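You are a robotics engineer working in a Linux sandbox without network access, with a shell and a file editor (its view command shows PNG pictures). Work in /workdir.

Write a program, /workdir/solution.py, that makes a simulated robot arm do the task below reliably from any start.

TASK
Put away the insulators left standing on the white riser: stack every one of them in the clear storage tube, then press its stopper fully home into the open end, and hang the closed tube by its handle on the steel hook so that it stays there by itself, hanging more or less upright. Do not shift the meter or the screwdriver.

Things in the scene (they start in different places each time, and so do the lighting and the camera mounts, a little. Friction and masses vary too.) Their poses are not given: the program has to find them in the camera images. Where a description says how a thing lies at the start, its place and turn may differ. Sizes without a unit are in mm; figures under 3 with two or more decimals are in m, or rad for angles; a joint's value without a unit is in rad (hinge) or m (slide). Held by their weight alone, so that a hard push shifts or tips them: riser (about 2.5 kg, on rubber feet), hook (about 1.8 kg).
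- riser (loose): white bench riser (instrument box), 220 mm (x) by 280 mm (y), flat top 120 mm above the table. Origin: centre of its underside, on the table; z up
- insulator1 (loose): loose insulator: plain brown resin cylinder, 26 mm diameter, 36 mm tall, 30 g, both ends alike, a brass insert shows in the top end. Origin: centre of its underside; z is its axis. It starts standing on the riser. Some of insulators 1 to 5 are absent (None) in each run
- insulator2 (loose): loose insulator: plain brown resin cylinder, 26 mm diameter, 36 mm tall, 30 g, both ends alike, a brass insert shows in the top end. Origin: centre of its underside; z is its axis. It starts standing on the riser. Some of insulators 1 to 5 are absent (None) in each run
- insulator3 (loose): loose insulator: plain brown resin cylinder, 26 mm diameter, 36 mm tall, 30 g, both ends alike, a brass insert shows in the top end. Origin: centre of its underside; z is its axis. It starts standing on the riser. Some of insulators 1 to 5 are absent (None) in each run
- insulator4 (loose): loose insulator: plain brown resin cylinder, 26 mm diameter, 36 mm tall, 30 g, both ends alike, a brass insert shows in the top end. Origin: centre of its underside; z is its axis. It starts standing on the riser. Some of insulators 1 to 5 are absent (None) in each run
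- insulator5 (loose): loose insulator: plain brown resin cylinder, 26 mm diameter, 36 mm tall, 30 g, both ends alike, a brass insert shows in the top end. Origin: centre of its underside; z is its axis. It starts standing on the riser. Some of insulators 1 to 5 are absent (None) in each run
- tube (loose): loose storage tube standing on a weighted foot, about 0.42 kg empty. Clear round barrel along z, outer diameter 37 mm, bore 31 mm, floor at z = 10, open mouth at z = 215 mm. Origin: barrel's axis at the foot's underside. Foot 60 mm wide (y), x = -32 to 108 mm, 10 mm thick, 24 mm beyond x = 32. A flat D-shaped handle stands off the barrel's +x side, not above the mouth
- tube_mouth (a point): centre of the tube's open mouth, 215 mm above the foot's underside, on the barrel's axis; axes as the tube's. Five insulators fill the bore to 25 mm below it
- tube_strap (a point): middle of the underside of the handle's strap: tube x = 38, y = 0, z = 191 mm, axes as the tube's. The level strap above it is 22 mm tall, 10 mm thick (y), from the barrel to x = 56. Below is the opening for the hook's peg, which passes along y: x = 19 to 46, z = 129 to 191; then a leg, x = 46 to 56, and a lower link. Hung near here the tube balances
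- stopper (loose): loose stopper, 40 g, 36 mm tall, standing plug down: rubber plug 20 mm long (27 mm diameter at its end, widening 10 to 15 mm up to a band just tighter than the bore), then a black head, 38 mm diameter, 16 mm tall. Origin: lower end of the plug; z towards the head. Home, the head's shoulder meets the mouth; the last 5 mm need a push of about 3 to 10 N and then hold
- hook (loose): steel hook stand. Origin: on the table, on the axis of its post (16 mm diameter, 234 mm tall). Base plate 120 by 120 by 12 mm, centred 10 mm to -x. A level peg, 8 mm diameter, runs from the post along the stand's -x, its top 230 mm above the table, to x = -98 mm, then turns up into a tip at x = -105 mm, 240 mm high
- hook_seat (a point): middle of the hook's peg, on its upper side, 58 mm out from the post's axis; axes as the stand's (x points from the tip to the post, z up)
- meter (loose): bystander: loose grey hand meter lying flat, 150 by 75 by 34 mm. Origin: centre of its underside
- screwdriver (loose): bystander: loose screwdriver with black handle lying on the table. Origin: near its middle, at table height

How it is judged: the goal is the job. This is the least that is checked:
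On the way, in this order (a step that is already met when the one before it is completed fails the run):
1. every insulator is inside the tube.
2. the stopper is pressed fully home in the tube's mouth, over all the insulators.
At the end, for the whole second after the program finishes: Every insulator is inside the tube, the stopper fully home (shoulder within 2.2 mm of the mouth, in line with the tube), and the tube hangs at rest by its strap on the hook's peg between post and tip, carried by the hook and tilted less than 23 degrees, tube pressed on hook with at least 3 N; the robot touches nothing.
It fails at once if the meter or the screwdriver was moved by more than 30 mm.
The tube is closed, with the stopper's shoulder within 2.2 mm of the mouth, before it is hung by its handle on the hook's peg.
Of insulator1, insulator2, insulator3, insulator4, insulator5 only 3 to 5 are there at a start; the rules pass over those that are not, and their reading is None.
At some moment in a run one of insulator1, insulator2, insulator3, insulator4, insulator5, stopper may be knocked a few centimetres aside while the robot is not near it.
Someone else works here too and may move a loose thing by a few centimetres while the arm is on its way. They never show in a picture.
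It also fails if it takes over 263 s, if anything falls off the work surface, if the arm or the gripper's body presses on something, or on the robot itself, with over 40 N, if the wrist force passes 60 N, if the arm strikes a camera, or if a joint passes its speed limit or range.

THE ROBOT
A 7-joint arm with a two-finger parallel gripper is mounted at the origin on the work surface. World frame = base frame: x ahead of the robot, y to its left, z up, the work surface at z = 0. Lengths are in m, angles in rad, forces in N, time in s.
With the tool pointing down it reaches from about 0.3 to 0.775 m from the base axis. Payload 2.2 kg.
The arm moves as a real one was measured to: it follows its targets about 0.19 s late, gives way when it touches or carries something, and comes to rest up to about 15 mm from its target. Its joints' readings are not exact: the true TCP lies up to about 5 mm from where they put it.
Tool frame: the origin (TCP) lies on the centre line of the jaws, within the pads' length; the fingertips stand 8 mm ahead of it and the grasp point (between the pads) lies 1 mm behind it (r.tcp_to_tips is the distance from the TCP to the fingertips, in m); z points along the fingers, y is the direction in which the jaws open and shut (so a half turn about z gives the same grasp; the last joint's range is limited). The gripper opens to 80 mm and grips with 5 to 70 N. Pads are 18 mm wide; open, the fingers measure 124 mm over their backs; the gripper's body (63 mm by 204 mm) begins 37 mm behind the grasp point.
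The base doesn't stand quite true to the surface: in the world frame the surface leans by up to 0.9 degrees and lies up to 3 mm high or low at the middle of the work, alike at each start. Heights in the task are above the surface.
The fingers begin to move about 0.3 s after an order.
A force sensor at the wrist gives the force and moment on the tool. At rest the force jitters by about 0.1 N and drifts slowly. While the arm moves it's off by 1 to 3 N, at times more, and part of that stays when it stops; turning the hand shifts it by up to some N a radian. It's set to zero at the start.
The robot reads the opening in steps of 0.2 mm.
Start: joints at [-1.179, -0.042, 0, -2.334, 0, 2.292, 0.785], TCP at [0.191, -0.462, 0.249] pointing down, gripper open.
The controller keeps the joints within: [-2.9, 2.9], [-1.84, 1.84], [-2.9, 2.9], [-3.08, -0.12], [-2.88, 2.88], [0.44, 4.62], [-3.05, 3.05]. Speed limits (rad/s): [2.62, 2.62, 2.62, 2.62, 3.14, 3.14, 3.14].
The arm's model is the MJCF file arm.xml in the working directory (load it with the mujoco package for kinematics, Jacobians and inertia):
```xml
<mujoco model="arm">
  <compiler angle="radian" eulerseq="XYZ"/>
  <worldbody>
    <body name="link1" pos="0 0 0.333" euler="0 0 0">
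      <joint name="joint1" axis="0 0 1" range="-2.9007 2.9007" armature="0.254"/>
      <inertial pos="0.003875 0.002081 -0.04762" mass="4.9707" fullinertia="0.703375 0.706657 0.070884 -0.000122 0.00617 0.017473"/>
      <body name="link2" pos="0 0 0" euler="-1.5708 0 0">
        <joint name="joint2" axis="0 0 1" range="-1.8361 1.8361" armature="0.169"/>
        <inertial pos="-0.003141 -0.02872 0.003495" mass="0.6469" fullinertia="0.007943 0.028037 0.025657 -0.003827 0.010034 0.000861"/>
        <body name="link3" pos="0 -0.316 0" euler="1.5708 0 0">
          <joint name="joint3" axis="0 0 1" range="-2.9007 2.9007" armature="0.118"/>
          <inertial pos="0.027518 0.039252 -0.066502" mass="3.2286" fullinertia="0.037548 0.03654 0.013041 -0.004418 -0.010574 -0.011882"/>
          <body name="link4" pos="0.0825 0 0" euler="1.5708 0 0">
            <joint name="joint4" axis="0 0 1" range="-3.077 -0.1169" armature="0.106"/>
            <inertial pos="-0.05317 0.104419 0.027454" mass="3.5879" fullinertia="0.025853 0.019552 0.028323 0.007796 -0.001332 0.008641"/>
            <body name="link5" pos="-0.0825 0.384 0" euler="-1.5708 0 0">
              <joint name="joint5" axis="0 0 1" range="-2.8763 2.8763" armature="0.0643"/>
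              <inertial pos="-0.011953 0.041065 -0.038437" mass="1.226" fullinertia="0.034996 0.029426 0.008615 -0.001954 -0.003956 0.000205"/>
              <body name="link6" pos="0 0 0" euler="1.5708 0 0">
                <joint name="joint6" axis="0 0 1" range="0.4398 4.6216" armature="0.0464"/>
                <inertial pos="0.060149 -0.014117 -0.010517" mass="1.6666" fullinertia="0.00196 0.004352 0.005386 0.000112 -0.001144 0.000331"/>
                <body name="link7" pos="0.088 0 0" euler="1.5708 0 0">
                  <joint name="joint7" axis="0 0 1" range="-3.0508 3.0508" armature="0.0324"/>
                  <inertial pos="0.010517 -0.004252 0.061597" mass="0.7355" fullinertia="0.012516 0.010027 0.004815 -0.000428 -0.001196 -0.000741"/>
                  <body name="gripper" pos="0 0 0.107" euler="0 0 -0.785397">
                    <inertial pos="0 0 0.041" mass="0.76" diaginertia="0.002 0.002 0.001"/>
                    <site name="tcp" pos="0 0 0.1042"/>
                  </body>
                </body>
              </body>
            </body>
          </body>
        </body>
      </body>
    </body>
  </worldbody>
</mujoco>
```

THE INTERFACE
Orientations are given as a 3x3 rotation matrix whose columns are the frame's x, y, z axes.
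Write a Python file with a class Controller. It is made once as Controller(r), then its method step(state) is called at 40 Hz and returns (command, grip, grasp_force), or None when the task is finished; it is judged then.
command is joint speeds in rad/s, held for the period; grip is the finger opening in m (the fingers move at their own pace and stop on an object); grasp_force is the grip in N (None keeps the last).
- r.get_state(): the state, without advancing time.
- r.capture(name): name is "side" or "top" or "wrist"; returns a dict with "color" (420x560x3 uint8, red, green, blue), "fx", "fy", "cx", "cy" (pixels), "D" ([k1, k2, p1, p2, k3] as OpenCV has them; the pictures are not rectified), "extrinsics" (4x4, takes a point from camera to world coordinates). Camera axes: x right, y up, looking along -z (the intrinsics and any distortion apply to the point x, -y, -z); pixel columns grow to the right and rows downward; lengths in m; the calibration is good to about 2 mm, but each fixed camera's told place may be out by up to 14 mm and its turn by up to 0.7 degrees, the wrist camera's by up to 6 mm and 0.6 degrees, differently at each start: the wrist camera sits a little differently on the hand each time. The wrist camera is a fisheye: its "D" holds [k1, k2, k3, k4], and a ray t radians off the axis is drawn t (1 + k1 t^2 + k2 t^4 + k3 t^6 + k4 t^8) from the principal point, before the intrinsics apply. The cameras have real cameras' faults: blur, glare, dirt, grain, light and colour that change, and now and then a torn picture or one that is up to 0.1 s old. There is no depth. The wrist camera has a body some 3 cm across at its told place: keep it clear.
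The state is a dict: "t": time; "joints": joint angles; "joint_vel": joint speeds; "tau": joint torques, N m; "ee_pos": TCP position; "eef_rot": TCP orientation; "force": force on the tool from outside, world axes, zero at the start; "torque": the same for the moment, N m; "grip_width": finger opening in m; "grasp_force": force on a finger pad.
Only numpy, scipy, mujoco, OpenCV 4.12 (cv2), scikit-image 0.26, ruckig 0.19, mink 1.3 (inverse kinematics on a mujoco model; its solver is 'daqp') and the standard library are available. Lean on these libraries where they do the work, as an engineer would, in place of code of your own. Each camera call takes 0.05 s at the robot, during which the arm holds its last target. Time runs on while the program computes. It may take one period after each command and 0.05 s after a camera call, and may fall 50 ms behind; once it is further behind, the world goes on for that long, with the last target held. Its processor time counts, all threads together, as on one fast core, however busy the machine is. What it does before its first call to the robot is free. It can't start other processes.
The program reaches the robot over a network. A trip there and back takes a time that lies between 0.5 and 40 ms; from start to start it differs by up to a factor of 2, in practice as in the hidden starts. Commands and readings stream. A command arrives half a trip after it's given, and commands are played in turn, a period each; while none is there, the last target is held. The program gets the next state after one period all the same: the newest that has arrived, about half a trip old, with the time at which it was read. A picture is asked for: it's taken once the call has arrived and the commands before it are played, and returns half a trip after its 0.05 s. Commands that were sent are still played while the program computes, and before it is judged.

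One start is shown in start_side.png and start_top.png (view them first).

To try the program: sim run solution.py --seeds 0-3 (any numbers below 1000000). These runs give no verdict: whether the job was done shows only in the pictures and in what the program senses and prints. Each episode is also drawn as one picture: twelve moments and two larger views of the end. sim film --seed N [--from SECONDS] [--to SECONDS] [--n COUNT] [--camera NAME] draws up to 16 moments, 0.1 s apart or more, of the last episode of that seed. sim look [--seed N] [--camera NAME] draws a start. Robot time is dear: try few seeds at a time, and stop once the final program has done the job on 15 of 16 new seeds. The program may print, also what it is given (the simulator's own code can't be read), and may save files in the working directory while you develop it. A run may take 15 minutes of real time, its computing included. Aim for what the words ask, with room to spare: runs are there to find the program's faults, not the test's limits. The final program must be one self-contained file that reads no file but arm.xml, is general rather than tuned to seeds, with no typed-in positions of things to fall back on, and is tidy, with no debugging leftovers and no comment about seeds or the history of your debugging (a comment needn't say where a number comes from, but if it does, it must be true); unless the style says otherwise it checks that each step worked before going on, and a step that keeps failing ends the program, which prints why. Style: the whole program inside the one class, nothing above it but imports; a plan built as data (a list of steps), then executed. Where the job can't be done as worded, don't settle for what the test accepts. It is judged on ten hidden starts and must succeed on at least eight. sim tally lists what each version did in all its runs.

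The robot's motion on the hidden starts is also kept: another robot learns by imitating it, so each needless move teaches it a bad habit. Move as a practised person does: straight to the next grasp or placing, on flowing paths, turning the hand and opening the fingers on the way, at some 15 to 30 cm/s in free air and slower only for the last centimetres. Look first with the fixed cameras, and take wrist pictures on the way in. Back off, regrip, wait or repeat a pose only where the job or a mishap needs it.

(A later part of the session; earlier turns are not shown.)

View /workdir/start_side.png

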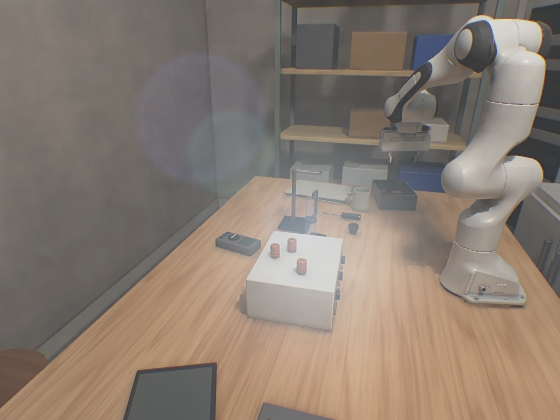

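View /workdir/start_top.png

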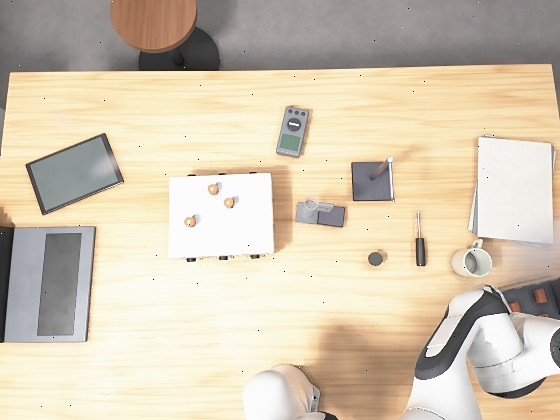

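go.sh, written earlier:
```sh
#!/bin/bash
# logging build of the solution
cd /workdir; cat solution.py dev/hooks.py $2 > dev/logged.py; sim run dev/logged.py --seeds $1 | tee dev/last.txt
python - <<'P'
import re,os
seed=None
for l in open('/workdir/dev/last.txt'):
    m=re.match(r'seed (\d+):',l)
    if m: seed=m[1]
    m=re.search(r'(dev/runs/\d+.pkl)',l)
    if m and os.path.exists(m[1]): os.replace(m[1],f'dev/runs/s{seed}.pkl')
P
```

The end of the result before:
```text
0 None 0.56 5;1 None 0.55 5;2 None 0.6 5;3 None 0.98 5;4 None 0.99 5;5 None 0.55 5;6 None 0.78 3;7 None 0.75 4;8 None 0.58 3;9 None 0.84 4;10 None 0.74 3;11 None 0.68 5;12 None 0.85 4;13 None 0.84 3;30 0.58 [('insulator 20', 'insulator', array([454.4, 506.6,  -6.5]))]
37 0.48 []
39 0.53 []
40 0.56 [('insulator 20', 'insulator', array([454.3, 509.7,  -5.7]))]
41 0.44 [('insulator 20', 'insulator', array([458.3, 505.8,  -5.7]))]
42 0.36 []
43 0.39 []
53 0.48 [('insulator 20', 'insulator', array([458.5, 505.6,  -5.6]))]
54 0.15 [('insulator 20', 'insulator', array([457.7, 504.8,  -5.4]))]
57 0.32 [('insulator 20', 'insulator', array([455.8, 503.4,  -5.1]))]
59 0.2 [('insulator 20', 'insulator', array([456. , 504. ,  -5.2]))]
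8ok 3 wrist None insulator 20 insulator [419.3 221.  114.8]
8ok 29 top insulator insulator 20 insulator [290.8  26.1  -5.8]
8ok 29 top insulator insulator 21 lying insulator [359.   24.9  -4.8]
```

```bash
cd /workdir/dev; cat > t5.py <<'E'
from rp import *
d=load('8ok'); L=[]
for k in (3,29):
    c,pic=restore(d,k); old=set(c.things); c.numbers=iter(range(20,99))
    c.find_insulators(pic,True)
    for n in set(c.things)-old: L.append(show(c,pic,c.fit(pic,c.things[n].kind,*c.pose(n),c.solids(pic,n)),W=100,txt=str(k)))
L.append(cv2.resize(np.clip(pic.redness+50,0,255).astype(np.uint8),(400,400)))
sheet(L,4)
E
python t5.py
```

View /workdir/dev/T.png

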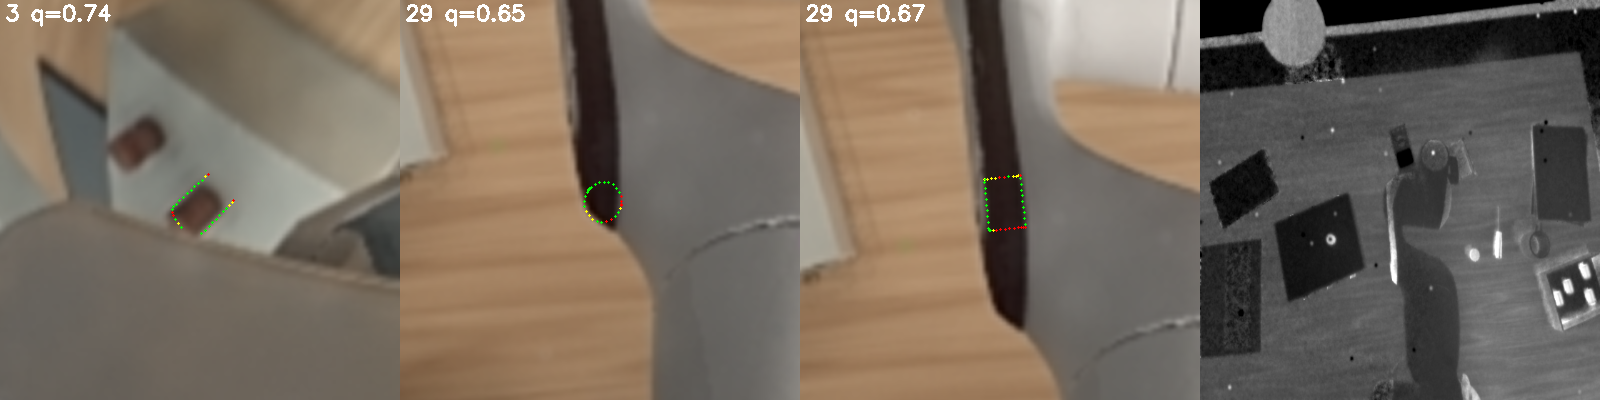

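```bash
cd /workdir && cat > /tmp/e.py <<'E'
import sys; sys.path.insert(0,'dev')
import edit
from edit import *
rep('''                match.quality *= np.percentile((inside - outside) @ self.RED_ON_WOOD, 15) > 0.025
''','''                warm = contrast[0] - contrast[2] > -0.04
                match.quality *= warm and np.percentile((inside - outside) @ self.RED_ON_WOOD, 15) > 0.025
''')
rep('"link": [box(-70, 70, -70, 70, -70, 70, 500)]','"link": [box(-90, 90, -90, 90, -70, 70, 500)]')
rep('''np.array([-1.9, -1.6, 1.6, 1.9, 2.2]), "riser"):''','''np.array([-1.9, -1.6, -1.3, 1.3, 1.6, 1.9]), "riser"):''')
rep('''            margins[yaw] = min((q - limits[:, 0]).min(), (limits[:, 1] - q).min(),
''','''            margins[yaw] = min((q - limits[:, 0]).min(), (limits[:, 1] - q).min(), -0.7 - q[3],
''')
save()
E
python /tmp/e.py; cd dev; OMP_NUM_THREADS=1 python t2.py;  OMP_NUM_THREADS=1 python t4.py
cat > t6.py <<'E'
from rp import *
d=load('8ok'); c,pic=restore(d,29)
c.held='lying insulator'; c.held_turn=np.diag([1.,-1,-1])
for xy in ((.41,.29),(.6,.2),(.45,.4),(.55,.3),(.4,.2),(.5,.25)):
    c.x[c.things['riser'].index[:2]]=xy; y=c.tipping_yaw(); po=c.hand_over('riser',[0,0,.15],y,tilt=1.2); q=c.joints_for(po); Rr,p,J=c.kinematics(q); print(xy,round(y-np.arctan2(xy[1],xy[0]),2),q,c.data.xpos[6],np.linalg.svd(J[:,c.USED])[1][-1].round(2),Rr[:,2],Rr[:,0])
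E
python t6.py
cat > x_lay.py <<'E'

_B2=Controller
class Controller(_B2):
    """Mishap: the last insulator is toppled on the riser by a sideways push."""
    def make_plan(s):
        p=super().make_plan(); k=[i for i,x in enumerate(p) if x[0].__name__=='check_riser'][0]
        name=p[k-1][1]; p.insert(k-4,(s.topple,name)); return p
    def topple(s,name):
        yield from s.pick(name)
        yaw=s.goal()[5]
        out=np.arctan2(*s.pose('riser')[1][1::-1]); yaw=out+1.6
        yield from s.until((yield from s.swing_to(s.hand_over('riser',[0.03,0.04,0.2],yaw))))
        yield from s.until(s.stroke_to(s.hand_over('riser',[0.03,0.04,0.156],yaw,tilt=0.95),.1)+.2)
        yield from s.open_fingers(.05); yield from s.until(s.now+.5)
        yield from s.until(s.stroke([0,0,.06,0,0,0],.1)); yield from s.until(s.stroke_to(s.hand_over('riser',[0.03,0.04,0.25],out),.1))
        s.add_thing(name,'insulator',*s.pose('riser')[1][:2],0.,.12)
E
```

```text
30 0.64 [('insulator 20', 'insulator', array([454.4, 506.6,  -6.5]))]
37 0.4 []
39 0.45 []
40 0.55 [('insulator 20', 'insulator', array([454.3, 509.7,  -5.7]))]
41 0.43 [('insulator 20', 'insulator', array([458.3, 505.8,  -5.7]))]
42 0.3 []
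43 0.32 []
53 0.39 [('insulator 20', 'insulator', array([458.5, 505.6,  -5.6]))]
54 0.12 [('insulator 20', 'insulator', array([457.7, 504.8,  -5.4]))]
57 0.29 [('insulator 20', 'insulator', array([455.8, 503.4,  -5.1]))]
59 0.21 [('insulator 20', 'insulator', array([456. , 504. ,  -5.2]))]
8ok 3 wrist None insulator 20 insulator [419.3 221.  114.8]
(0.41, 0.29) 1.3 [ 0.27  0.37  0.   -2.3   1.32  1.88 -1.85] [0.42 0.12 0.29] 0.22 [-0.32  0.87 -0.38] [-0.12  0.36  0.93]
(0.6, 0.2) 1.9 [ 0.04  0.92  0.   -1.31  0.88  1.39 -1.62] [0.65 0.03 0.29] 0.12 [-0.56  0.73 -0.38] [-0.22  0.31  0.92]
(0.45, 0.4) 1.9 [ 0.44  0.83  0.   -1.47  0.86  1.43 -1.68] [0.57 0.27 0.29] 0.14 [-0.81  0.45 -0.38] [-0.32  0.2   0.92]
(0.55, 0.3) 1.9 [ 0.22  0.9   0.   -1.35  0.88  1.4  -1.64] [0.63 0.14 0.29] 0.13 [-0.69  0.62 -0.38] [-0.27  0.27  0.92]
(0.4, 0.2) 1.3 [ 0.08  0.27  0.   -2.46  1.31  1.87 -1.92] [0.39 0.03 0.3 ] 0.22 [-0.18  0.91 -0.37] [-0.07  0.37  0.93]
(0.5, 0.25) 1.9 [ 0.17  0.71  0.   -1.68  0.85  1.48 -1.76] [0.58 0.1  0.29] 0.17 [-0.66  0.64 -0.38] [-0.26  0.28  0.92]
```

```bash
cd /workdir && cat > /tmp/e.py <<'E'
import sys; sys.path.insert(0,'dev')
import edit
from edit import *
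rep('(0, 0, -160, 50, 50, 56)','(0, 0, -200, 50, 50, 96)')
meth('stand_up','''
    def stand_up(self, name):
        """Sets the lying insulator in the fingers down on its end, on the riser."""
        if self.held != "lying insulator":
            return None
        yaw, spot = self.tipping_place()
        foot = self.x[self.HELD] + [-0.018, 0, -0.013]

        def over(height, point=(0, 0, 0), tilt=0.0):
            return self.hand_over("riser", spot + [0, 0, height + 0.013 * np.cos(self.TIPPING)], yaw, point, tilt)

        yield from self.until((yield from self.swing_to(over(0.07))) - 0.2)
        yield from self.until(self.stroke_to(over(0.02, foot, self.TIPPING), 0.1))
        yield from self.guard(self.stroke_to(over(0.0, foot, self.TIPPING), 0.04), 2.5)
        yield from self.open_fingers(0.05)
        yield from self.until(self.now + 0.3)
        yield from self.until(self.stroke([0, 0, 0.05, 0, 0, 0], 0.15) - 0.15)
        yield from self.until(self.stroke_to(over(0.1), 0.1))
        R, p = self.pose("riser")
        self.add_thing(name, "insulator", *(p + R @ spot)[:2], 0.0, self.RISER_TOP)
        yield from self.look([name], name)
''')
meth('tipping_yaw','''
    def tipping_place(self):
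        """The yaw and the spot on the riser at which the tilted hand and its joints have most room."""
        (R, p), limits = self.pose("riser"), self.model.jnt_range
        outward, points = np.arctan2(p[1], p[0]), self.obstacles("riser")

        def margin(place):
            yaw, spot = place
            pose = self.hand_over("riser", spot + [0, 0, 0.03], yaw, tilt=self.TIPPING)
            q = self.joints_for(pose)
            bent_elbow = -0.7 - q[3]
            return min((q - limits[:, 0]).min(), (limits[:, 1] - q).min(), bent_elbow,
                       10 * self.clearance(pose[None], self.hand_boxes(0.05), points))

        yaws = self.yaws_in_range(outward + np.array([-1.6, -1.3, 1.3, 1.6, 1.9]), "riser")
        return max(((yaw, [0.05 * np.cos(yaw), 0.05 * np.sin(yaw), self.RISER_TOP] @ R) for yaw in yaws), key=margin)
''')
rep('''def tipping_yaw''','def XX') if 'def tipping_yaw' in edit.s else None
save()
E
python /tmp/e.py; grep -n "tipping" solution.py; time bash dev/go.sh 8 dev/x_rev.py; cp dev/runs/s8.pkl dev/runs/s8g.pkl;  bash dev/go.sh 9 dev/x_lay.py
```

```text
269:        yaw, spot = self.tipping_place()
625:    def tipping_place(self):
seed 8: ran (55.12 s, 1.25 s of it while the program computed)
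  peaks (forces smoothed over 0.04 s; joint_speed as a share of its limit): {'wrist_N': 20.96, 'joint_speed': 0.62}; upsets: ['insulator5 knocked at 15.1 s']
  printed:
    25.7 s, 'pick insulator 3': the insulator 3 is not where it was; trying again.
    31.7 s, 'check_riser': an insulator is still out; trying again.
    Done after 53.6 s: 4 insulators in the closed tube, which hangs on the hook.
    dev/runs/221295359.pkl mount [ 1.6  2.4  1.3  6.8 -0.7 -4.3] joints [ -1.1  -0.4   0.2   1.6  14.7   2.7 -15.9] plane [-1.9 14.5 -2.8] swell -0.35
seed 8 drawn, picture: /workdir/pics/film_28_8.png
1 run
seed 9: ran (60.72 s, 1.42 s of it while the program computed)
  peaks (forces smoothed over 0.04 s; joint_speed as a share of its limit): {'wrist_N': 20.82, 'joint_speed': 0.48}; upsets: ['stopper knocked at 37.9 s']
  printed:
    28.2 s, 'pick insulator 3': the insulator 3 is not where it was; trying again.
    28.2 s, 'check_riser': an insulator is still out; trying again.
    Done after 59.3 s: 3 insulators in the closed tube, which hangs on the hook.
    dev/runs/221549854.pkl mount [ 1.5 -2.7  1.5  0.8 -8.2 -2.9] joints [  0.1  -1.    0.5  -0.1  14.7  -0.1 -13.6] plane [-1.5 11.8 -0.3] swell -0.25
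seed 9 drawn, picture: /workdir/pics/film_29_9.png
1 run

real	4m26.224s
user	0m0.145s
sys	0m0.146s
```

```bash
cd /workdir && python dev/ev.py 8g 21 40 | grep "===\|PIC\|MOVED\|insulator" | cut -c1-110; echo; python dev/ev.py 9 14 48 | grep "===\|MOVED\|insulator\|held\|ENTRY\|top" | cut -c1-110; sim film --seed 9 --from 26 --to 41 --n 16 --camera side
```

```text
 21.30 PIC 30 top
 21.30      weak insulator q=0.00 sh=1.00 L=41
 21.32      weak insulator q=0.00 sh=1.00 L=43
 21.32      weak insulator q=0.00 sh=1.00 L=41
 21.35      weak insulator q=0.00 sh=0.71 L=24
 21.35      weak insulator q=0.00 sh=0.71 L=23
 21.62 PIC 31 wrist v=0.001
 21.62 === pick
 22.77 PIC 32 wrist v=0.270
 22.77      weak insulator q=0.00 sh=0.79 L=42
 22.80      weak insulator q=0.00 sh=0.71 L=41
 22.80      weak insulator q=0.00 sh=0.71 L=42
 22.82      weak insulator q=0.00 sh=0.52 L=29
 22.82      weak insulator q=0.00 sh=0.74 L=49
 23.54 PIC 33 wrist v=0.273
 23.54      weak insulator q=0.00 sh=1.00 L=71
 23.57      weak insulator q=0.00 sh=0.93 L=65
 23.57      weak insulator q=0.00 sh=0.62 L=42
 23.59      weak insulator q=0.00 sh=0.83 L=56
 23.59      weak insulator q=0.00 sh=0.86 L=61
 24.03 PIC 34 wrist v=0.178
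 24.03      weak insulator q=0.00 sh=1.00 L=94
 24.06      weak insulator q=0.00 sh=0.67 L=58
 24.06      weak insulator q=0.00 sh=0.52 L=43
 24.08      weak insulator q=0.00 sh=0.71 L=66
 24.11      weak insulator q=0.00 sh=0.86 L=72
 24.30 PIC 35 wrist v=0.008
 24.30      weak insulator q=0.00 sh=1.00 L=110
 24.32      weak insulator q=0.00 sh=0.67 L=71
 24.32      weak insulator q=0.00 sh=0.88 L=93
 24.35      weak insulator q=0.00 sh=0.69 L=68
 24.35      weak insulator q=0.00 sh=1.00 L=115
 24.56 PIC 36 wrist v=0.004
 24.56      weak insulator q=0.00 sh=1.00 L=111
 24.58      weak insulator q=0.00 sh=0.64 L=68
 24.58      weak insulator q=0.00 sh=0.88 L=94
 24.61      weak insulator q=0.00 sh=0.69 L=69
 24.61      weak insulator q=0.00 sh=1.00 L=114
 25.62 PIC 37 wrist v=0.001
 25.62      weak insulator q=0.00 sh=1.00 L=70
 25.65      weak insulator q=0.00 sh=1.00 L=72
 25.65      weak insulator q=0.00 sh=1.00 L=72
 25.65      weak insulator q=0.00 sh=0.71 L=50
 25.68      weak insulator q=0.00 sh=0.64 L=42
 25.68      weak lying insulator q=0.42 sh=0.81 L=37
 25.68      weak lying insulator q=0.51 sh=0.74 L=35
 25.68      weak lying insulator q=0.53 sh=0.71 L=34
 25.68      weak lying insulator q=0.61 sh=0.55 L=29
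 25.68      weak lying insulator q=0.00 sh=0.67 L=33
 25.68      weak lying insulator q=0.00 sh=0.71 L=35
 25.68      weak lying insulator q=0.44 sh=0.81 L=40
 25.68      weak insulator q=0.34 sh=1.00 L=72
 25.68      weak lying insulator q=0.00 sh=1.00 L=79
 25.68      weak lying insulator q=0.00 sh=1.00 L=78
 25.68      weak lying insulator q=0.00 sh=1.00 L=79
 25.68      weak lying insulator q=0.00 sh=1.00 L=79
 25.68      weak lying insulator q=0.00 sh=1.00 L=79
 25.68      weak lying insulator q=0.33 sh=1.00 L=80
 25.68      weak lying insulator q=0.30 sh=1.00 L=80
 25.68      weak lying insulator q=0.00 sh=1.00 L=79
 25.68      weak insulator q=0.00 sh=0.95 L=69
 25.68      weak lying insulator q=0.00 sh=1.00 L=74
 25.68      weak lying insulator q=0.00 sh=1.00 L=75
 25.68      weak lying insulator q=0.00 sh=1.00 L=76
 25.68      weak lying insulator q=0.00 sh=1.00 L=74
 25.68      weak lying insulator q=0.00 sh=1.00 L=74
 25.68      weak lying insulator q=0.00 sh=1.00 L=75
 25.68      weak lying insulator q=0.00 sh=1.00 L=76
 25.68      weak lying insulator q=0.00 sh=1.00 L=76
 25.68      weak insulator q=0.00 sh=0.52 L=30
 25.68      weak lying insulator q=0.00 sh=0.60 L=33
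 25.68      weak lying insulator q=0.00 sh=0.71 L=36
 25.68      weak lying insulator q=0.00 sh=0.69 L=37
 25.68      weak lying insulator q=0.00 sh=0.76 L=45
 25.68      weak lying insulator q=0.00 sh=0.76 L=47
 25.68      weak lying insulator q=0.00 sh=0.62 L=40
 25.68      weak lying insulator q=0.00 sh=0.65 L=40
 25.68      weak lying insulator q=0.00 sh=0.60 L=36
 25.82 PIC 38 top
 25.82      weak insulator q=0.00 sh=1.00 L=37
 25.82      weak insulator q=0.00 sh=1.00 L=37
 25.82      weak insulator q=0.00 sh=1.00 L=38
 25.88 PIC 39 top
 25.88      weak insulator q=0.00 sh=0.79 L=26
 25.88      weak lying insulator q=0.00 sh=0.67 L=29
 25.88      weak lying insulator q=0.00 sh=0.69 L=28
 25.88      weak lying insulator q=0.00 sh=0.57 L=24
 25.88      weak lying insulator q=0.00 sh=0.48 L=19
 25.88      weak lying insulator q=0.00 sh=0.71 L=29
 25.88      weak lying insulator q=0.00 sh=0.67 L=28
 25.88      weak lying insulator q=0.00 sh=0.50 L=20
 25.88      weak lying insulator q=0.00 sh=0.50 L=20
 25.88      weak insulator q=0.00 sh=0.69 L=22
 25.88      weak lying insulator q=0.00 sh=0.48 L=20
 25.88      weak lying insulator q=0.00 sh=0.52 L=21
 25.88      weak lying insulator q=0.00 sh=0.50 L=21
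 25.88      weak lying insulator q=0.00 sh=0.40 L=16
 25.88      weak lying insulator q=0.00 sh=0.50 L=18
 25.88      weak lying insulator q=0.00 sh=0.71 L=29
 25.88      weak lying insulator q=0.00 sh=0.62 L=23
 25.88      weak lying insulator q=0.00 sh=0.43 L=17
 25.88      weak insulator q=0.00 sh=1.00 L=37
 25.88      weak lying insulator q=0.00 sh=1.00 L=47
 25.88      weak lying insulator q=0.00 sh=1.00 L=47
 25.88      weak lying insulator q=0.00 sh=1.00 L=47
 25.88      weak lying insulator q=0.00 sh=1.00 L=47
 25.88      weak lying insulator q=0.00 sh=1.00 L=47
 25.88      weak lying insulator q=0.00 sh=1.00 L=47
 25.88      weak lying insulator q=0.00 sh=1.00 L=47
 25.88      weak lying insulator q=0.00 sh=1.00 L=47
 25.88      weak insulator q=0.00 sh=1.00 L=37
 25.88      weak lying insulator q=0.00 sh=1.00 L=47
 25.88      weak lying insulator q=0.00 sh=1.00 L=47
 25.88      weak lying insulator q=0.00 sh=1.00 L=47
 25.88      weak lying insulator q=0.00 sh=1.00 L=48
 25.88      weak lying insulator q=0.00 sh=1.00 L=48
 25.88      weak lying insulator q=0.00 sh=1.00 L=47
 25.88      weak lying insulator q=0.00 sh=1.00 L=47
 25.88      weak lying insulator q=0.00 sh=1.00 L=47
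 25.88 === check_riser
 26.98 PIC 40 wrist v=0.031
 26.98      weak lying insulator q=0.00 sh=0.50 L=27
 26.98      weak lying insulator q=0.67 sh=0.50 L=27
 26.98      weak lying insulator q=0.00 sh=0.50 L=27
 26.98      weak lying insulator q=0.46 sh=0.50 L=29
 26.98      weak lying insulator q=0.61 sh=0.62 L=33
 26.98      weak lying insulator q=0.55 sh=0.60 L=32
 26.98      weak insulator q=0.00 sh=0.52 L=29
 26.98      weak lying insulator q=0.00 sh=0.55 L=32
 26.98      weak lying insulator q=0.00 sh=0.55 L=30
 26.98      weak lying insulator q=0.00 sh=0.48 L=28
 26.98      weak lying insulator q=0.00 sh=0.60 L=36
 26.98      weak lying insulator q=0.00 sh=0.50 L=28
 26.98      weak lying insulator q=0.00 sh=0.48 L=27
 26.98      weak lying insulator q=0.00 sh=0.57 L=33
 26.98      weak lying insulator q=0.00 sh=0.50 L=28
 26.98      weak insulator q=0.00 sh=0.57 L=41
 26.98      weak lying insulator q=0.46 sh=0.79 L=49
 26.98      weak lying insulator q=0.48 sh=0.76 L=48
 26.98      weak lying insulator q=0.00 sh=0.69 L=47
 26.98      weak lying insulator q=0.00 sh=0.95 L=67
 26.98      weak lying insulator q=0.00 sh=0.76 L=55
 26.98      weak lying insulator q=0.00 sh=0.74 L=53
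 26.98      weak lying insulator q=0.00 sh=0.76 L=51
 26.98      weak lying insulator q=0.00 sh=0.81 L=45
 26.98      weak insulator q=0.00 sh=0.79 L=58
 26.98      weak lying insulator q=0.00 sh=0.95 L=63
 26.98      weak lying insulator q=0.00 sh=0.98 L=66
 26.98      weak lying insulator q=0.00 sh=1.00 L=71
 26.98      weak lying insulator q=0.00 sh=1.00 L=72
 26.98      weak lying insulator q=0.18 sh=1.00 L=73
 26.98      weak lying insulator q=0.00 sh=0.95 L=69
 26.98      weak lying insulator q=0.00 sh=0.95 L=65
 26.98      weak lying insulator q=0.00 sh=0.95 L=62
 26.98      weak insulator q=0.00 sh=0.81 L=63
 26.98      weak lying insulator q=0.00 sh=0.95 L=71
 26.98      weak lying insulator q=0.00 sh=0.98 L=75
 26.98      weak lying insulator q=0.00 sh=1.00 L=75
 26.98      weak lying insulator q=0.00 sh=1.00 L=76
 26.98      weak lying insulator q=0.00 sh=1.00 L=78
 26.98      weak lying insulator q=0.00 sh=0.95 L=74
 26.98      weak lying insulator q=0.00 sh=0.95 L=69
 26.98      weak lying insulator q=0.00 sh=0.95 L=67
 28.55 PIC 41 wrist v=0.043
 28.55      weak insulator q=0.04 sh=0.95 L=97
 28.55      weak lying insulator q=0.00 sh=1.00 L=104
 28.55      weak lying insulator q=0.00 sh=1.00 L=104
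 28.55      weak lying insulator q=0.00 sh=1.00 L=101
 28.55      weak lying insulator q=0.00 sh=1.00 L=104
 28.55      weak lying insulator q=0.00 sh=1.00 L=104
 28.55      weak lying insulator q=0.24 sh=1.00 L=102
 28.55      weak lying insulator q=0.05 sh=1.00 L=103
 28.55      weak lying insulator q=0.05 sh=1.00 L=103
 28.55      weak insulator q=0.00 sh=0.81 L=65
 28.55      weak lying insulator q=0.00 sh=0.98 L=78
 28.55      weak lying insulator q=0.00 sh=0.81 L=65
 28.55      weak lying insulator q=0.00 sh=1.00 L=79
 28.55      weak lying insulator q=0.00 sh=0.88 L=69
 28.55      weak lying insulator q=0.00 sh=0.90 L=70
 28.55      weak lying insulator q=0.00 sh=1.00 L=75
 28.55      weak lying insulator q=0.00 sh=0.95 L=69
 28.55      weak lying insulator q=0.00 sh=0.95 L=72
 28.55      weak insulator q=0.00 sh=0.83 L=63
 28.55      weak lying insulator q=0.00 sh=0.98 L=75
 28.55      weak lying insulator q=0.00 sh=1.00 L=75
 28.55      weak lying insulator q=0.00 sh=1.00 L=75
 28.55      weak lying insulator q=0.00 sh=1.00 L=73
 28.55      weak lying insulator q=0.00 sh=1.00 L=70
 28.55      weak lying insulator q=0.00 sh=1.00 L=70
 28.55      weak lying insulator q=0.00 sh=0.95 L=65
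 28.55      weak lying insulator q=0.00 sh=0.95 L=70
 30.04 PIC 42 wrist v=0.044
 30.04      weak insulator q=0.00 sh=0.86 L=77
 30.04      weak lying insulator q=0.00 sh=1.00 L=88
 30.04      weak lying insulator q=0.00 sh=1.00 L=87
 30.04      weak lying insulator q=0.00 sh=1.00 L=87
 30.04      weak lying insulator q=0.00 sh=1.00 L=90
 30.04      weak lying insulator q=0.00 sh=1.00 L=90
 30.04      weak lying insulator q=0.00 sh=1.00 L=88
 30.04      weak lying insulator q=0.00 sh=0.98 L=83
 30.04      weak lying insulator q=0.00 sh=0.98 L=83
 30.04      weak insulator q=0.00 sh=0.81 L=70
 30.04      weak lying insulator q=0.00 sh=0.98 L=82
 30.04      weak lying insulator q=0.00 sh=1.00 L=84
 30.04      weak lying insulator q=0.00 sh=1.00 L=85
 30.04      weak lying insulator q=0.00 sh=1.00 L=87
 30.04      weak lying insulator q=0.00 sh=1.00 L=88
 30.04      weak lying insulator q=0.00 sh=1.00 L=89
 30.04      weak lying insulator q=0.00 sh=0.95 L=78
 30.04      weak lying insulator q=0.00 sh=0.95 L=76
 30.04      weak insulator q=0.00 sh=0.29 L=21
 30.04      weak lying insulator q=0.11 sh=0.52 L=40
 30.04      weak lying insulator q=0.00 sh=0.60 L=38
 30.04      weak lying insulator q=0.00 sh=0.50 L=36
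 30.04      weak lying insulator q=0.46 sh=0.55 L=43
 30.04      weak lying insulator q=0.54 sh=0.57 L=43
 30.04      weak lying insulator q=0.59 sh=0.55 L=40
 30.04      weak lying insulator q=0.00 sh=0.57 L=43
 30.04      weak lying insulator q=0.16 sh=0.55 L=43
 31.66 PIC 43 wrist v=0.042
 31.66      weak lying insulator q=0.41 sh=1.00 L=66
 31.66      weak lying insulator q=0.41 sh=1.00 L=66
 31.66      weak lying insulator q=0.34 sh=1.00 L=66
 31.66      weak lying insulator q=0.32 sh=1.00 L=65
 31.66      weak lying insulator q=0.00 sh=1.00 L=65
 31.66      weak lying insulator q=0.00 sh=1.00 L=65
 31.66      weak lying insulator q=0.00 sh=1.00 L=64
 31.66      weak lying insulator q=0.34 sh=1.00 L=65
 31.66    insulator 5 q=0.83 sh=1.00 L=54 sur=0.0 lag=1 d=[-0.1 -0.  -0.  -0. ]
 31.66      weak insulator q=0.00 sh=0.81 L=68
 31.66      weak lying insulator q=0.00 sh=1.00 L=85
 31.66      weak lying insulator q=0.00 sh=1.00 L=85
 31.66      weak lying insulator q=0.00 sh=1.00 L=84
 31.66      weak lying insulator q=0.00 sh=1.00 L=83
 31.66      weak lying insulator q=0.00 sh=1.00 L=81
 31.66      weak lying insulator q=0.00 sh=1.00 L=80
 31.66      weak lying insulator q=0.00 sh=0.95 L=75
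 31.66      weak lying insulator q=0.00 sh=0.95 L=77
 31.66      weak insulator q=0.00 sh=1.00 L=86
 31.66      weak lying insulator q=0.00 sh=1.00 L=88
 31.66      weak lying insulator q=0.00 sh=1.00 L=86
 31.66      weak lying insulator q=0.00 sh=1.00 L=85
 31.66      weak lying insulator q=0.00 sh=1.00 L=86
 31.66      weak lying insulator q=0.00 sh=1.00 L=87
 31.66      weak lying insulator q=0.00 sh=1.00 L=86
 31.66      weak lying insulator q=0.00 sh=0.98 L=89
 31.66      weak lying insulator q=0.00 sh=0.88 L=77
 31.66      weak insulator q=0.00 sh=0.81 L=64
 31.66      weak lying insulator q=0.00 sh=1.00 L=79
 31.66      weak lying insulator q=0.00 sh=1.00 L=78
 31.66      weak lying insulator q=0.00 sh=1.00 L=77
 31.66      weak lying insulator q=0.00 sh=1.00 L=78
 31.66      weak lying insulator q=0.00 sh=1.00 L=73
 31.66      weak lying insulator q=0.00 sh=0.98 L=71
 31.66      weak lying insulator q=0.00 sh=0.95 L=69
 31.66      weak lying insulator q=0.00 sh=0.95 L=72
 31.66 === pick
 32.68 PIC 44 wrist v=0.324
 32.68    insulator 5 q=0.90 sh=1.00 L=54 sur=0.0 lag=-4 d=[-0. -0. -0.  0.]
 33.20 PIC 45 wrist v=0.129
 33.20    insulator 5 q=0.81 sh=1.00 L=99 sur=2.0 lag=-15 d=[-1.1 -0.7 -0.   0.1]
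 34.32 PIC 46 wrist v=0.000
 34.32 === drop_in
 35.16 PIC 47 wrist v=0.208
 35.89 PIC 48 wrist v=0.334
 36.66 PIC 49 wrist v=0.268
 37.40 PIC 50 wrist v=0.270
 37.89 PIC 51 wrist v=0.188
 38.67 PIC 52 top
 38.97 PIC 53 wrist v=0.001
 39.02 PIC 54 top
 39.02      weak insulator q=0.00 sh=1.00 L=44
 39.02      weak insulator q=0.00 sh=1.00 L=44
 39.02      weak insulator q=0.00 sh=1.00 L=44
 39.02      weak insulator q=0.00 sh=1.00 L=44
 39.02      weak insulator q=0.00 sh=1.00 L=44
 39.02      weak insulator q=0.00 sh=1.00 L=44
 39.02      weak insulator q=0.00 sh=1.00 L=37
 39.02      weak insulator q=0.00 sh=1.00 L=37
 39.02 === pick

 19.67 === pick
 20.66      weak insulator q=0.00 sh=0.67 L=58
 20.73      weak insulator q=0.35 sh=0.83 L=81
 20.73      weak insulator q=0.00 sh=0.52 L=43
 20.73      weak insulator q=0.00 sh=0.52 L=45
 20.76      weak insulator q=0.00 sh=1.00 L=93
 20.76    insulator 2 q=0.94 sh=1.00 L=96 sur=1.7 lag=-4 d=[ 0.3  1.3 -0.  -0.1]
 21.87    held q=0.70 sh=0.64 L=89 sur=0.6 lag=0 d=[ 0.1 -0.  -0.4]
 21.87 === drop_in
 22.53      weak stopper None
 23.29    stopper q=0.87 sh=1.00 L=43 sur=0.2 lag=-9 d=[-0.  0.  0. -0.]
 24.36 ENTRY track [0.2 0.3] F=[-0.3  0.3 -0.3]
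 24.55 PIC 21 top
 24.55      weak insulator q=0.00 sh=1.00 L=37
 24.68      weak insulator q=0.47 sh=1.00 L=37
 24.68      weak insulator q=0.46 sh=1.00 L=37
 24.70      weak insulator q=0.00 sh=0.74 L=24
 24.70      weak insulator q=0.00 sh=1.00 L=35
 24.70    stopper q=0.85 sh=1.00 L=53 sur=0.1 lag=-19 d=[ 0. -0. -0. -0.]
 24.87    stopper q=0.81 sh=1.00 L=54 sur=3.3 lag=0 d=[ 0.2  0.4 -0.  -0.2]
 24.87 === pick
 25.91      weak insulator q=0.00 sh=1.00 L=76
 26.03      weak insulator q=0.49 sh=1.00 L=79
 26.03      weak insulator q=0.41 sh=1.00 L=78
 26.03      weak insulator q=0.00 sh=0.76 L=57
 26.06      weak insulator q=0.00 sh=1.00 L=70
 26.08      weak stopper None
 26.39      weak insulator q=0.00 sh=1.00 L=89
 26.48      weak insulator q=0.51 sh=1.00 L=91
 26.48      weak insulator q=0.00 sh=0.74 L=67
 26.48      weak insulator q=0.00 sh=0.69 L=61
 26.51      weak insulator q=0.00 sh=0.76 L=63
 26.70      weak insulator q=0.00 sh=1.00 L=112
 26.81      weak insulator q=0.33 sh=1.00 L=114
 26.81      weak insulator q=0.00 sh=0.57 L=61
 26.81      weak insulator q=0.00 sh=0.55 L=52
 26.83      weak insulator q=0.00 sh=1.00 L=120
 27.04      weak insulator q=0.00 sh=1.00 L=109
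 27.07      weak insulator q=0.36 sh=1.00 L=111
 27.07      weak insulator q=0.00 sh=0.74 L=84
 27.07      weak insulator q=0.00 sh=0.64 L=64
 27.07      weak insulator q=0.00 sh=0.64 L=64
 28.11      weak insulator q=0.00 sh=1.00 L=69
 28.13      weak insulator q=0.49 sh=1.00 L=69
 28.13      weak insulator q=0.00 sh=1.00 L=66
 28.13      weak insulator q=0.00 sh=0.74 L=48
 28.16      weak insulator q=0.00 sh=0.67 L=46
 28.16      weak insulator q=0.00 sh=1.00 L=42
 28.16      weak lying insulator q=0.00 sh=1.00 L=43
 28.16      weak lying insulator q=0.00 sh=1.00 L=43
 28.16      weak lying insulator q=0.00 sh=1.00 L=43
 28.16      weak lying insulator q=0.00 sh=1.00 L=42
 28.16      weak lying insulator q=0.00 sh=0.93 L=39
 28.16      weak lying insulator q=0.00 sh=0.93 L=39
 28.16      weak lying insulator q=0.00 sh=1.00 L=43
 28.16      weak lying insulator q=0.00 sh=1.00 L=43
 28.16      weak insulator q=0.00 sh=0.88 L=37
 28.16      weak lying insulator q=0.00 sh=0.67 L=30
 28.16      weak lying insulator q=0.00 sh=0.64 L=29
 28.16      weak lying insulator q=0.00 sh=0.67 L=30
 28.16      weak lying insulator q=0.00 sh=0.71 L=32
 28.16      weak lying insulator q=0.00 sh=0.67 L=29
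 28.16      weak lying insulator q=0.00 sh=0.69 L=30
 28.16      weak lying insulator q=0.00 sh=0.76 L=34
 28.16      weak lying insulator q=0.00 sh=0.64 L=27
 28.16      weak insulator q=0.00 sh=1.00 L=41
 28.16      weak lying insulator q=0.00 sh=1.00 L=42
 28.16      weak lying insulator q=0.00 sh=1.00 L=42
 28.16      weak lying insulator q=0.00 sh=1.00 L=42
 28.16      weak lying insulator q=0.00 sh=1.00 L=41
 28.16      weak lying insulator q=0.00 sh=1.00 L=40
 28.16      weak lying insulator q=0.00 sh=1.00 L=40
 28.16      weak lying insulator q=0.00 sh=1.00 L=42
 28.16      weak lying insulator q=0.00 sh=1.00 L=42
 28.16      weak insulator q=0.36 sh=1.00 L=69
 28.16      weak lying insulator q=0.24 sh=1.00 L=83
 28.16      weak lying insulator q=0.32 sh=1.00 L=83
 28.16      weak lying insulator q=0.29 sh=1.00 L=83
 28.16      weak lying insulator q=0.21 sh=1.00 L=84
 28.16      weak lying insulator q=0.48 sh=1.00 L=85
 28.16      weak lying insulator q=0.26 sh=1.00 L=84
 28.16    insulator 4 q=0.70 sh=1.00 L=84 sur=1.3 lag=-0 d=[-0.2  0.3 -3.3  0.1]
 28.16      weak insulator q=0.00 sh=1.00 L=63
 28.16      weak lying insulator q=0.00 sh=0.95 L=63
 28.16      weak lying insulator q=0.00 sh=1.00 L=65
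 28.16      weak lying insulator q=0.00 sh=0.86 L=57
 28.16      weak lying insulator q=0.00 sh=0.83 L=55
 28.16      weak lying insulator q=0.00 sh=0.74 L=50
 28.16      weak lying insulator q=0.00 sh=0.69 L=49
 28.16      weak lying insulator q=0.00 sh=0.83 L=58
 28.16      weak lying insulator q=0.00 sh=0.90 L=62
 28.16      weak insulator q=0.00 sh=1.00 L=64
 28.16      weak lying insulator q=0.00 sh=1.00 L=65
 28.16      weak lying insulator q=0.00 sh=1.00 L=66
 28.16      weak lying insulator q=0.00 sh=1.00 L=66
 28.16      weak lying insulator q=0.00 sh=1.00 L=65
 28.16      weak lying insulator q=0.00 sh=1.00 L=65
 28.16      weak lying insulator q=0.00 sh=1.00 L=65
 28.16      weak lying insulator q=0.00 sh=1.00 L=65
 28.16      weak lying insulator q=0.00 sh=1.00 L=66
 28.16 === pick
 29.60      weak stopper q=0.65 sh=0.67 L=31
 29.60    insulator 4 q=0.73 sh=1.00 L=76 sur=0.8 lag=2 d=[ 0.  -0.1  1.8 -0. ]
 29.60    stopper q=0.65 sh=0.67 L=31 sur=0.2 lag=-1 d=[ 0.  0. -0.  0.]
 30.09      weak lying insulator q=0.00 sh=1.00 L=109
 30.17      weak lying insulator q=0.00 sh=1.00 L=109
 30.17      weak lying insulator q=0.00 sh=1.00 L=109
 30.17      weak lying insulator q=0.00 sh=1.00 L=109
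 30.19      weak lying insulator q=0.00 sh=1.00 L=113
 30.41    insulator 4 q=0.80 sh=1.00 L=119 sur=1.9 lag=-1 d=[-0.2 -0.   2.   0.1]
 31.74    held q=0.63 sh=0.43 L=60 sur=2.2 lag=0 d=[-0.5 -0.1 -0.6]
 31.74 === stand_up
 40.18    insulator 4 q=0.73 sh=1.00 L=79 sur=0.1 lag=0 d=[ 2.3 -6.8 -0.   0. ]
 40.18 === pick
 41.02    insulator 4 q=0.79 sh=1.00 L=93 sur=0.0 lag=2 d=[ 0. -0. -0. -0.]
 42.13    held q=0.78 sh=0.64 L=90 sur=0.8 lag=0 d=[ 0.1 -0.1  0.1]
 42.13 === drop_in
 43.27      weak stopper None
 44.52 ENTRY track [0.6 0.2] F=[-1.1  0.  -0.2]
 44.71 PIC 37 top
 44.71      weak stopper q=0.00 sh=1.00 L=53
 44.73    stopper q=0.90 sh=1.00 L=47 sur=1628.2 lag=-3 d=[0. 0. 0. 0.] REJECT
 44.73 MOVED stopper [-61.1  50.9   0.1]
 44.73    stopper q=0.90 sh=1.00 L=47 sur=0.1 lag=-3 d=[-0.  -0.2  0.   0. ]
 45.02      weak stopper q=0.40 sh=0.25 L=13
 45.08 PIC 39 top
 45.08 === pick
 45.79      weak stopper None
 45.82      weak stopper q=0.00 sh=0.23 L=13
 45.82      weak stopper None
 45.82      weak stopper q=0.00 sh=0.38 L=20
 45.84      weak stopper q=0.00 sh=0.60 L=34
 46.56    stopper q=0.90 sh=1.00 L=86 sur=0.4 lag=-6 d=[-0.1  0.4 -0.  -0. ]
 47.05    stopper q=0.77 sh=1.00 L=144 sur=1.0 lag=4 d=[-0.4  1.4 -0.   0. ]
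picture: /workdir/pics/part_3_9.png
```

View /workdir/pics/part_3_9.png

```bash
cd /workdir/dev && python ev.py 9 19 31 | grep PIC; cat > t7.py <<'E'
from rp import *
d=load('9'); L=[]
for k in range(14,32):
    p=d['pics'][k]
    if abs(p['t']-20.66)<.02 or abs(p['t']-30.09)<.02 or abs(p['t']-30.41)<.02 or abs(p['t']-24.55)<.02:
        c,pic=restore(d,k); n='insulator 2' if p['t']<21 else c.insulators()[0]
        kind=c.things[n].kind
        m=c.align(pic,c.shapes[kind],*c.pose(n),[.008]*5+[.001],c.solids(pic,n)); L.append(show(c,pic,m,W=100,txt=str(k)))
sheet(L,4)
E
python t7.py
```

View /workdir/dev/T.png

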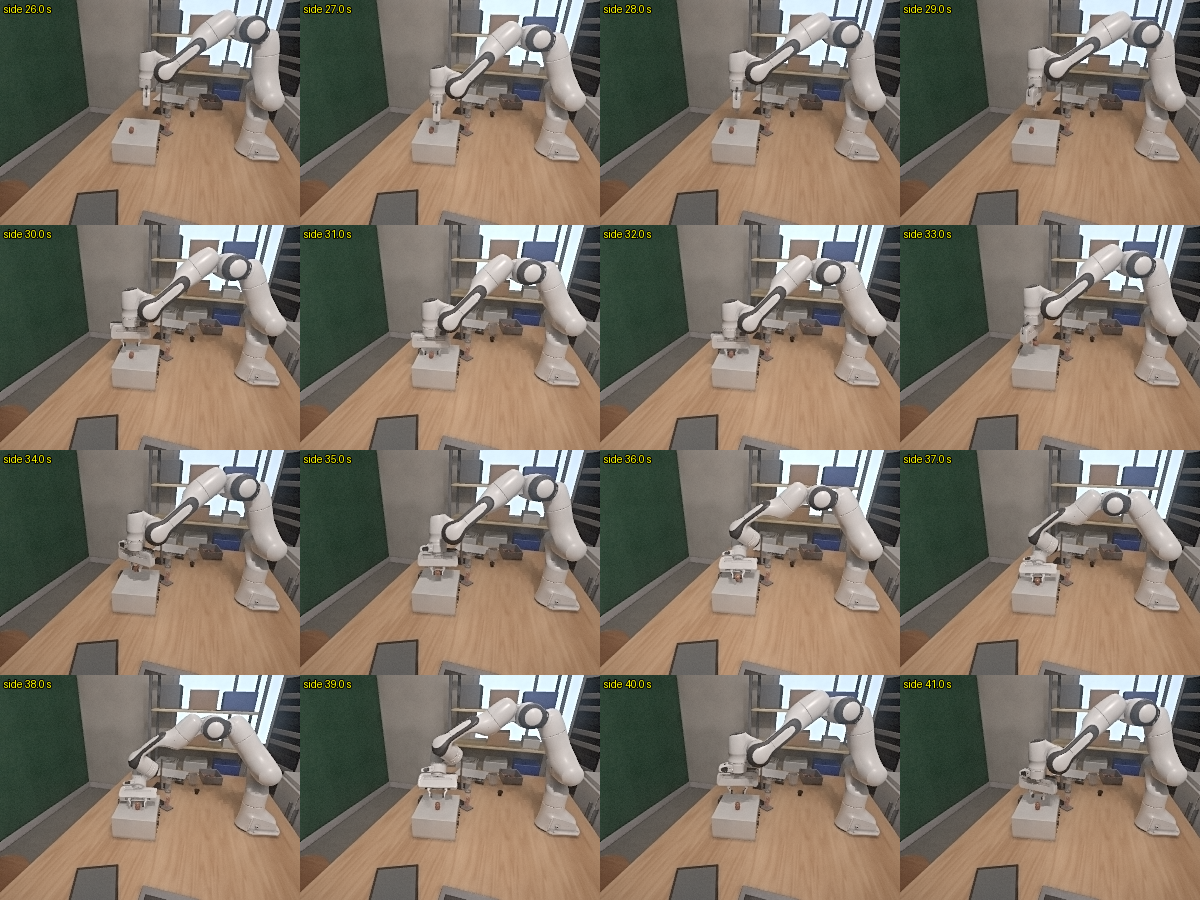

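```text
 20.66 PIC 16 wrist v=0.167
 21.87 PIC 17 wrist v=0.000
 22.53 PIC 18 wrist v=0.298
 23.27 PIC 19 wrist v=0.268
 23.78 PIC 20 wrist v=0.119
 24.55 PIC 21 top
 24.87 PIC 22 wrist v=0.000
 25.91 PIC 23 wrist v=0.274
 26.39 PIC 24 wrist v=0.254
 26.70 PIC 25 wrist v=0.014
 27.04 PIC 26 wrist v=0.006
 28.11 PIC 27 wrist v=0.001
 29.60 PIC 28 wrist v=0.042
 30.09 PIC 29 wrist v=0.187
 30.41 PIC 30 wrist v=0.007
```

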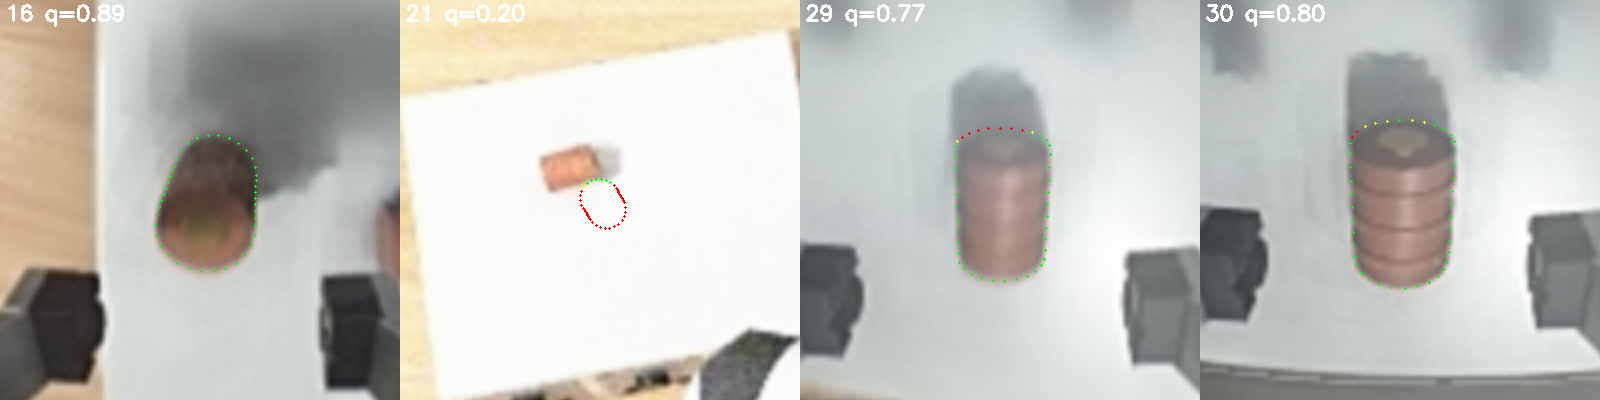

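```bash
cd /workdir && cat > /tmp/e.py <<'E'
import sys; sys.path.insert(0,'dev')
import edit
from edit import *
rep('''            bands = np.array([match.pixels - 2.0 * match.normals, match.pixels + 2.5 * match.normals])
''','''            depth = max(2.0, 0.3 * np.linalg.norm(match.pixels.std(0)))
            bands = np.array([match.pixels - depth * match.normals, match.pixels + 2.5 * match.normals])
''')
rep('''            if not self.hidden(top.p, self.pose(name)[1] + self.grid(0.02, 0.02, 0.04), self.solids(top, name)).any():
''','''            if not self.hidden(top.p, self.pose(name)[1][None] + [0, 0, 0.02], self.solids(top, name))[0]:
''')
rep('''        while sides and not self.insulators():
            spot = sides.pop(np.argmin([np.linalg.norm(side - self.goal()[:3]) for side in sides]))
''','''        for spot in sorted(sides, key=lambda side: np.linalg.norm(side - self.goal()[:3])):
            if self.insulators():
                break
''')
save()
E
python /tmp/e.py; cd dev;  OMP_NUM_THREADS=1 python off.py | awk '{print $1,$2,$3,gsub(/ins:/,"")}' | tr '\n' ';'; OMP_NUM_THREADS=1 python t2.py; OMP_NUM_THREADS=1 python t4.py; cat > t8.py <<'E'
from rp import *
# colour margins of accepted piece matches in all logged runs
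for sd in '1 13 2 3 4 5 6 7 8ok 9'.split():
  d=load(sd); out={}
  for p in d['pics']:
    if p['shot']['color'].shape[0]<10: continue
    im=cv2.GaussianBlur(p['shot']['color'].astype(np.float32),(0,0),.6)
    for n,px,w,ok in p['m']:
      if n[:3] in('ins','sto'):
        c=px.mean(0); nr=(px-c)/np.linalg.norm(px-c,axis=1)[:,None]; r=[]
        for dep in (2,max(2,.3*np.linalg.norm(px.std(0)))):
          i,o=np.log(Controller.sample(im,np.array([px-dep*nr,px+2.5*nr]))+10); ct=np.median(i,0)-np.median(o,0)
          r.append(-ct[0] if n[0]=='s' else ct[0]-ct[1])
        out.setdefault((n[:3],p['cam']),[]).append(r)
  print(sd,{k:np.min(v,0) for k,v in out.items()})
E
python t8.py
```

```text
0 None 0.72 5;1 None 0.62 5;2 None 0.79 5;3 None 1.03 5;4 None 1.01 5;5 None 0.75 5;6 None 1.12 3;7 None 1.06 4;8 None 0.67 3;9 None 1.1 4;10 None 0.82 3;11 None 0.73 5;12 None 1.21 4;13 None 1.04 3;30 0.56 [('insulator 20', 'insulator', array([454.4, 506.6,  -6.5]))]
37 0.45 []
39 0.55 []
40 0.56 [('insulator 20', 'insulator', array([454.3, 509.7,  -5.7]))]
41 0.44 [('insulator 20', 'insulator', array([458.3, 505.8,  -5.7]))]
42 0.3 []
43 0.34 []
53 0.4 [('insulator 20', 'insulator', array([458.5, 505.6,  -5.6]))]
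54 0.14 [('insulator 20', 'insulator', array([457.7, 504.8,  -5.4]))]
57 0.34 [('insulator 20', 'insulator', array([455.8, 503.4,  -5.1]))]
59 0.24 [('insulator 20', 'insulator', array([456. , 504. ,  -5.2]))]
8ok 3 wrist None insulator 20 insulator [419.3 221.  114.8]
1 {('sto', 'top'): array([0.7, 0.7], dtype=float32), ('ins', 'top'): array([0.22, 0.22], dtype=float32), ('sto', 'wrist'): array([0.64, 0.59], dtype=float32), ('ins', 'wrist'): array([-0.02, -0.02], dtype=float32)}
13 {('sto', 'top'): array([0.71, 0.71], dtype=float32), ('ins', 'top'): array([0.15, 0.15], dtype=float32), ('sto', 'wrist'): array([0.77, 0.62], dtype=float32), ('ins', 'wrist'): array([0.14, 0.18], dtype=float32)}
2 {('sto', 'top'): array([0.8, 0.8], dtype=float32), ('ins', 'top'): array([0.27, 0.27], dtype=float32), ('sto', 'wrist'): array([0.42, 0.42], dtype=float32), ('ins', 'wrist'): array([0.08, 0.09], dtype=float32)}
3 {('sto', 'top'): array([0.82, 0.82], dtype=float32), ('ins', 'top'): array([0.23, 0.23], dtype=float32), ('sto', 'wrist'): array([0.36, 0.35], dtype=float32), ('ins', 'wrist'): array([0.15, 0.15], dtype=float32)}
4 {('sto', 'top'): array([0.83, 0.83], dtype=float32), ('ins', 'top'): array([0.29, 0.29], dtype=float32), ('sto', 'wrist'): array([0.34, 0.34], dtype=float32), ('ins', 'wrist'): array([0.03, 0.03], dtype=float32)}
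5 {('sto', 'top'): array([0.82, 0.83], dtype=float32), ('ins', 'top'): array([0.13, 0.13], dtype=float32), ('sto', 'wrist'): array([0.72, 0.68], dtype=float32), ('ins', 'wrist'): array([0.25, 0.29], dtype=float32)}
6 {('sto', 'top'): array([0.79, 0.79], dtype=float32), ('ins', 'top'): array([0.3, 0.3], dtype=float32), ('sto', 'wrist'): array([0.32, 0.32], dtype=float32), ('ins', 'wrist'): array([0.07, 0.07], dtype=float32)}
7 {('sto', 'top'): array([0.87, 0.87], dtype=float32), ('ins', 'top'): array([0.3, 0.3], dtype=float32), ('sto', 'wrist'): array([0.71, 0.71], dtype=float32), ('ins', 'wrist'): array([0.18, 0.2 ], dtype=float32)}
8ok {('sto', 'top'): array([0.71, 0.71], dtype=float32), ('ins', 'top'): array([0.3, 0.3], dtype=float32), ('sto', 'wrist'): array([0.73, 0.74], dtype=float32), ('ins', 'wrist'): array([0.23, 0.26], dtype=float32)}
9 {('sto', 'top'): array([0.53, 0.53], dtype=float32), ('ins', 'top'): array([0.18, 0.18], dtype=float32), ('sto', 'wrist'): array([0.41, 0.41], dtype=float32), ('ins', 'wrist'): array([0.01, 0.01], dtype=float32)}
```

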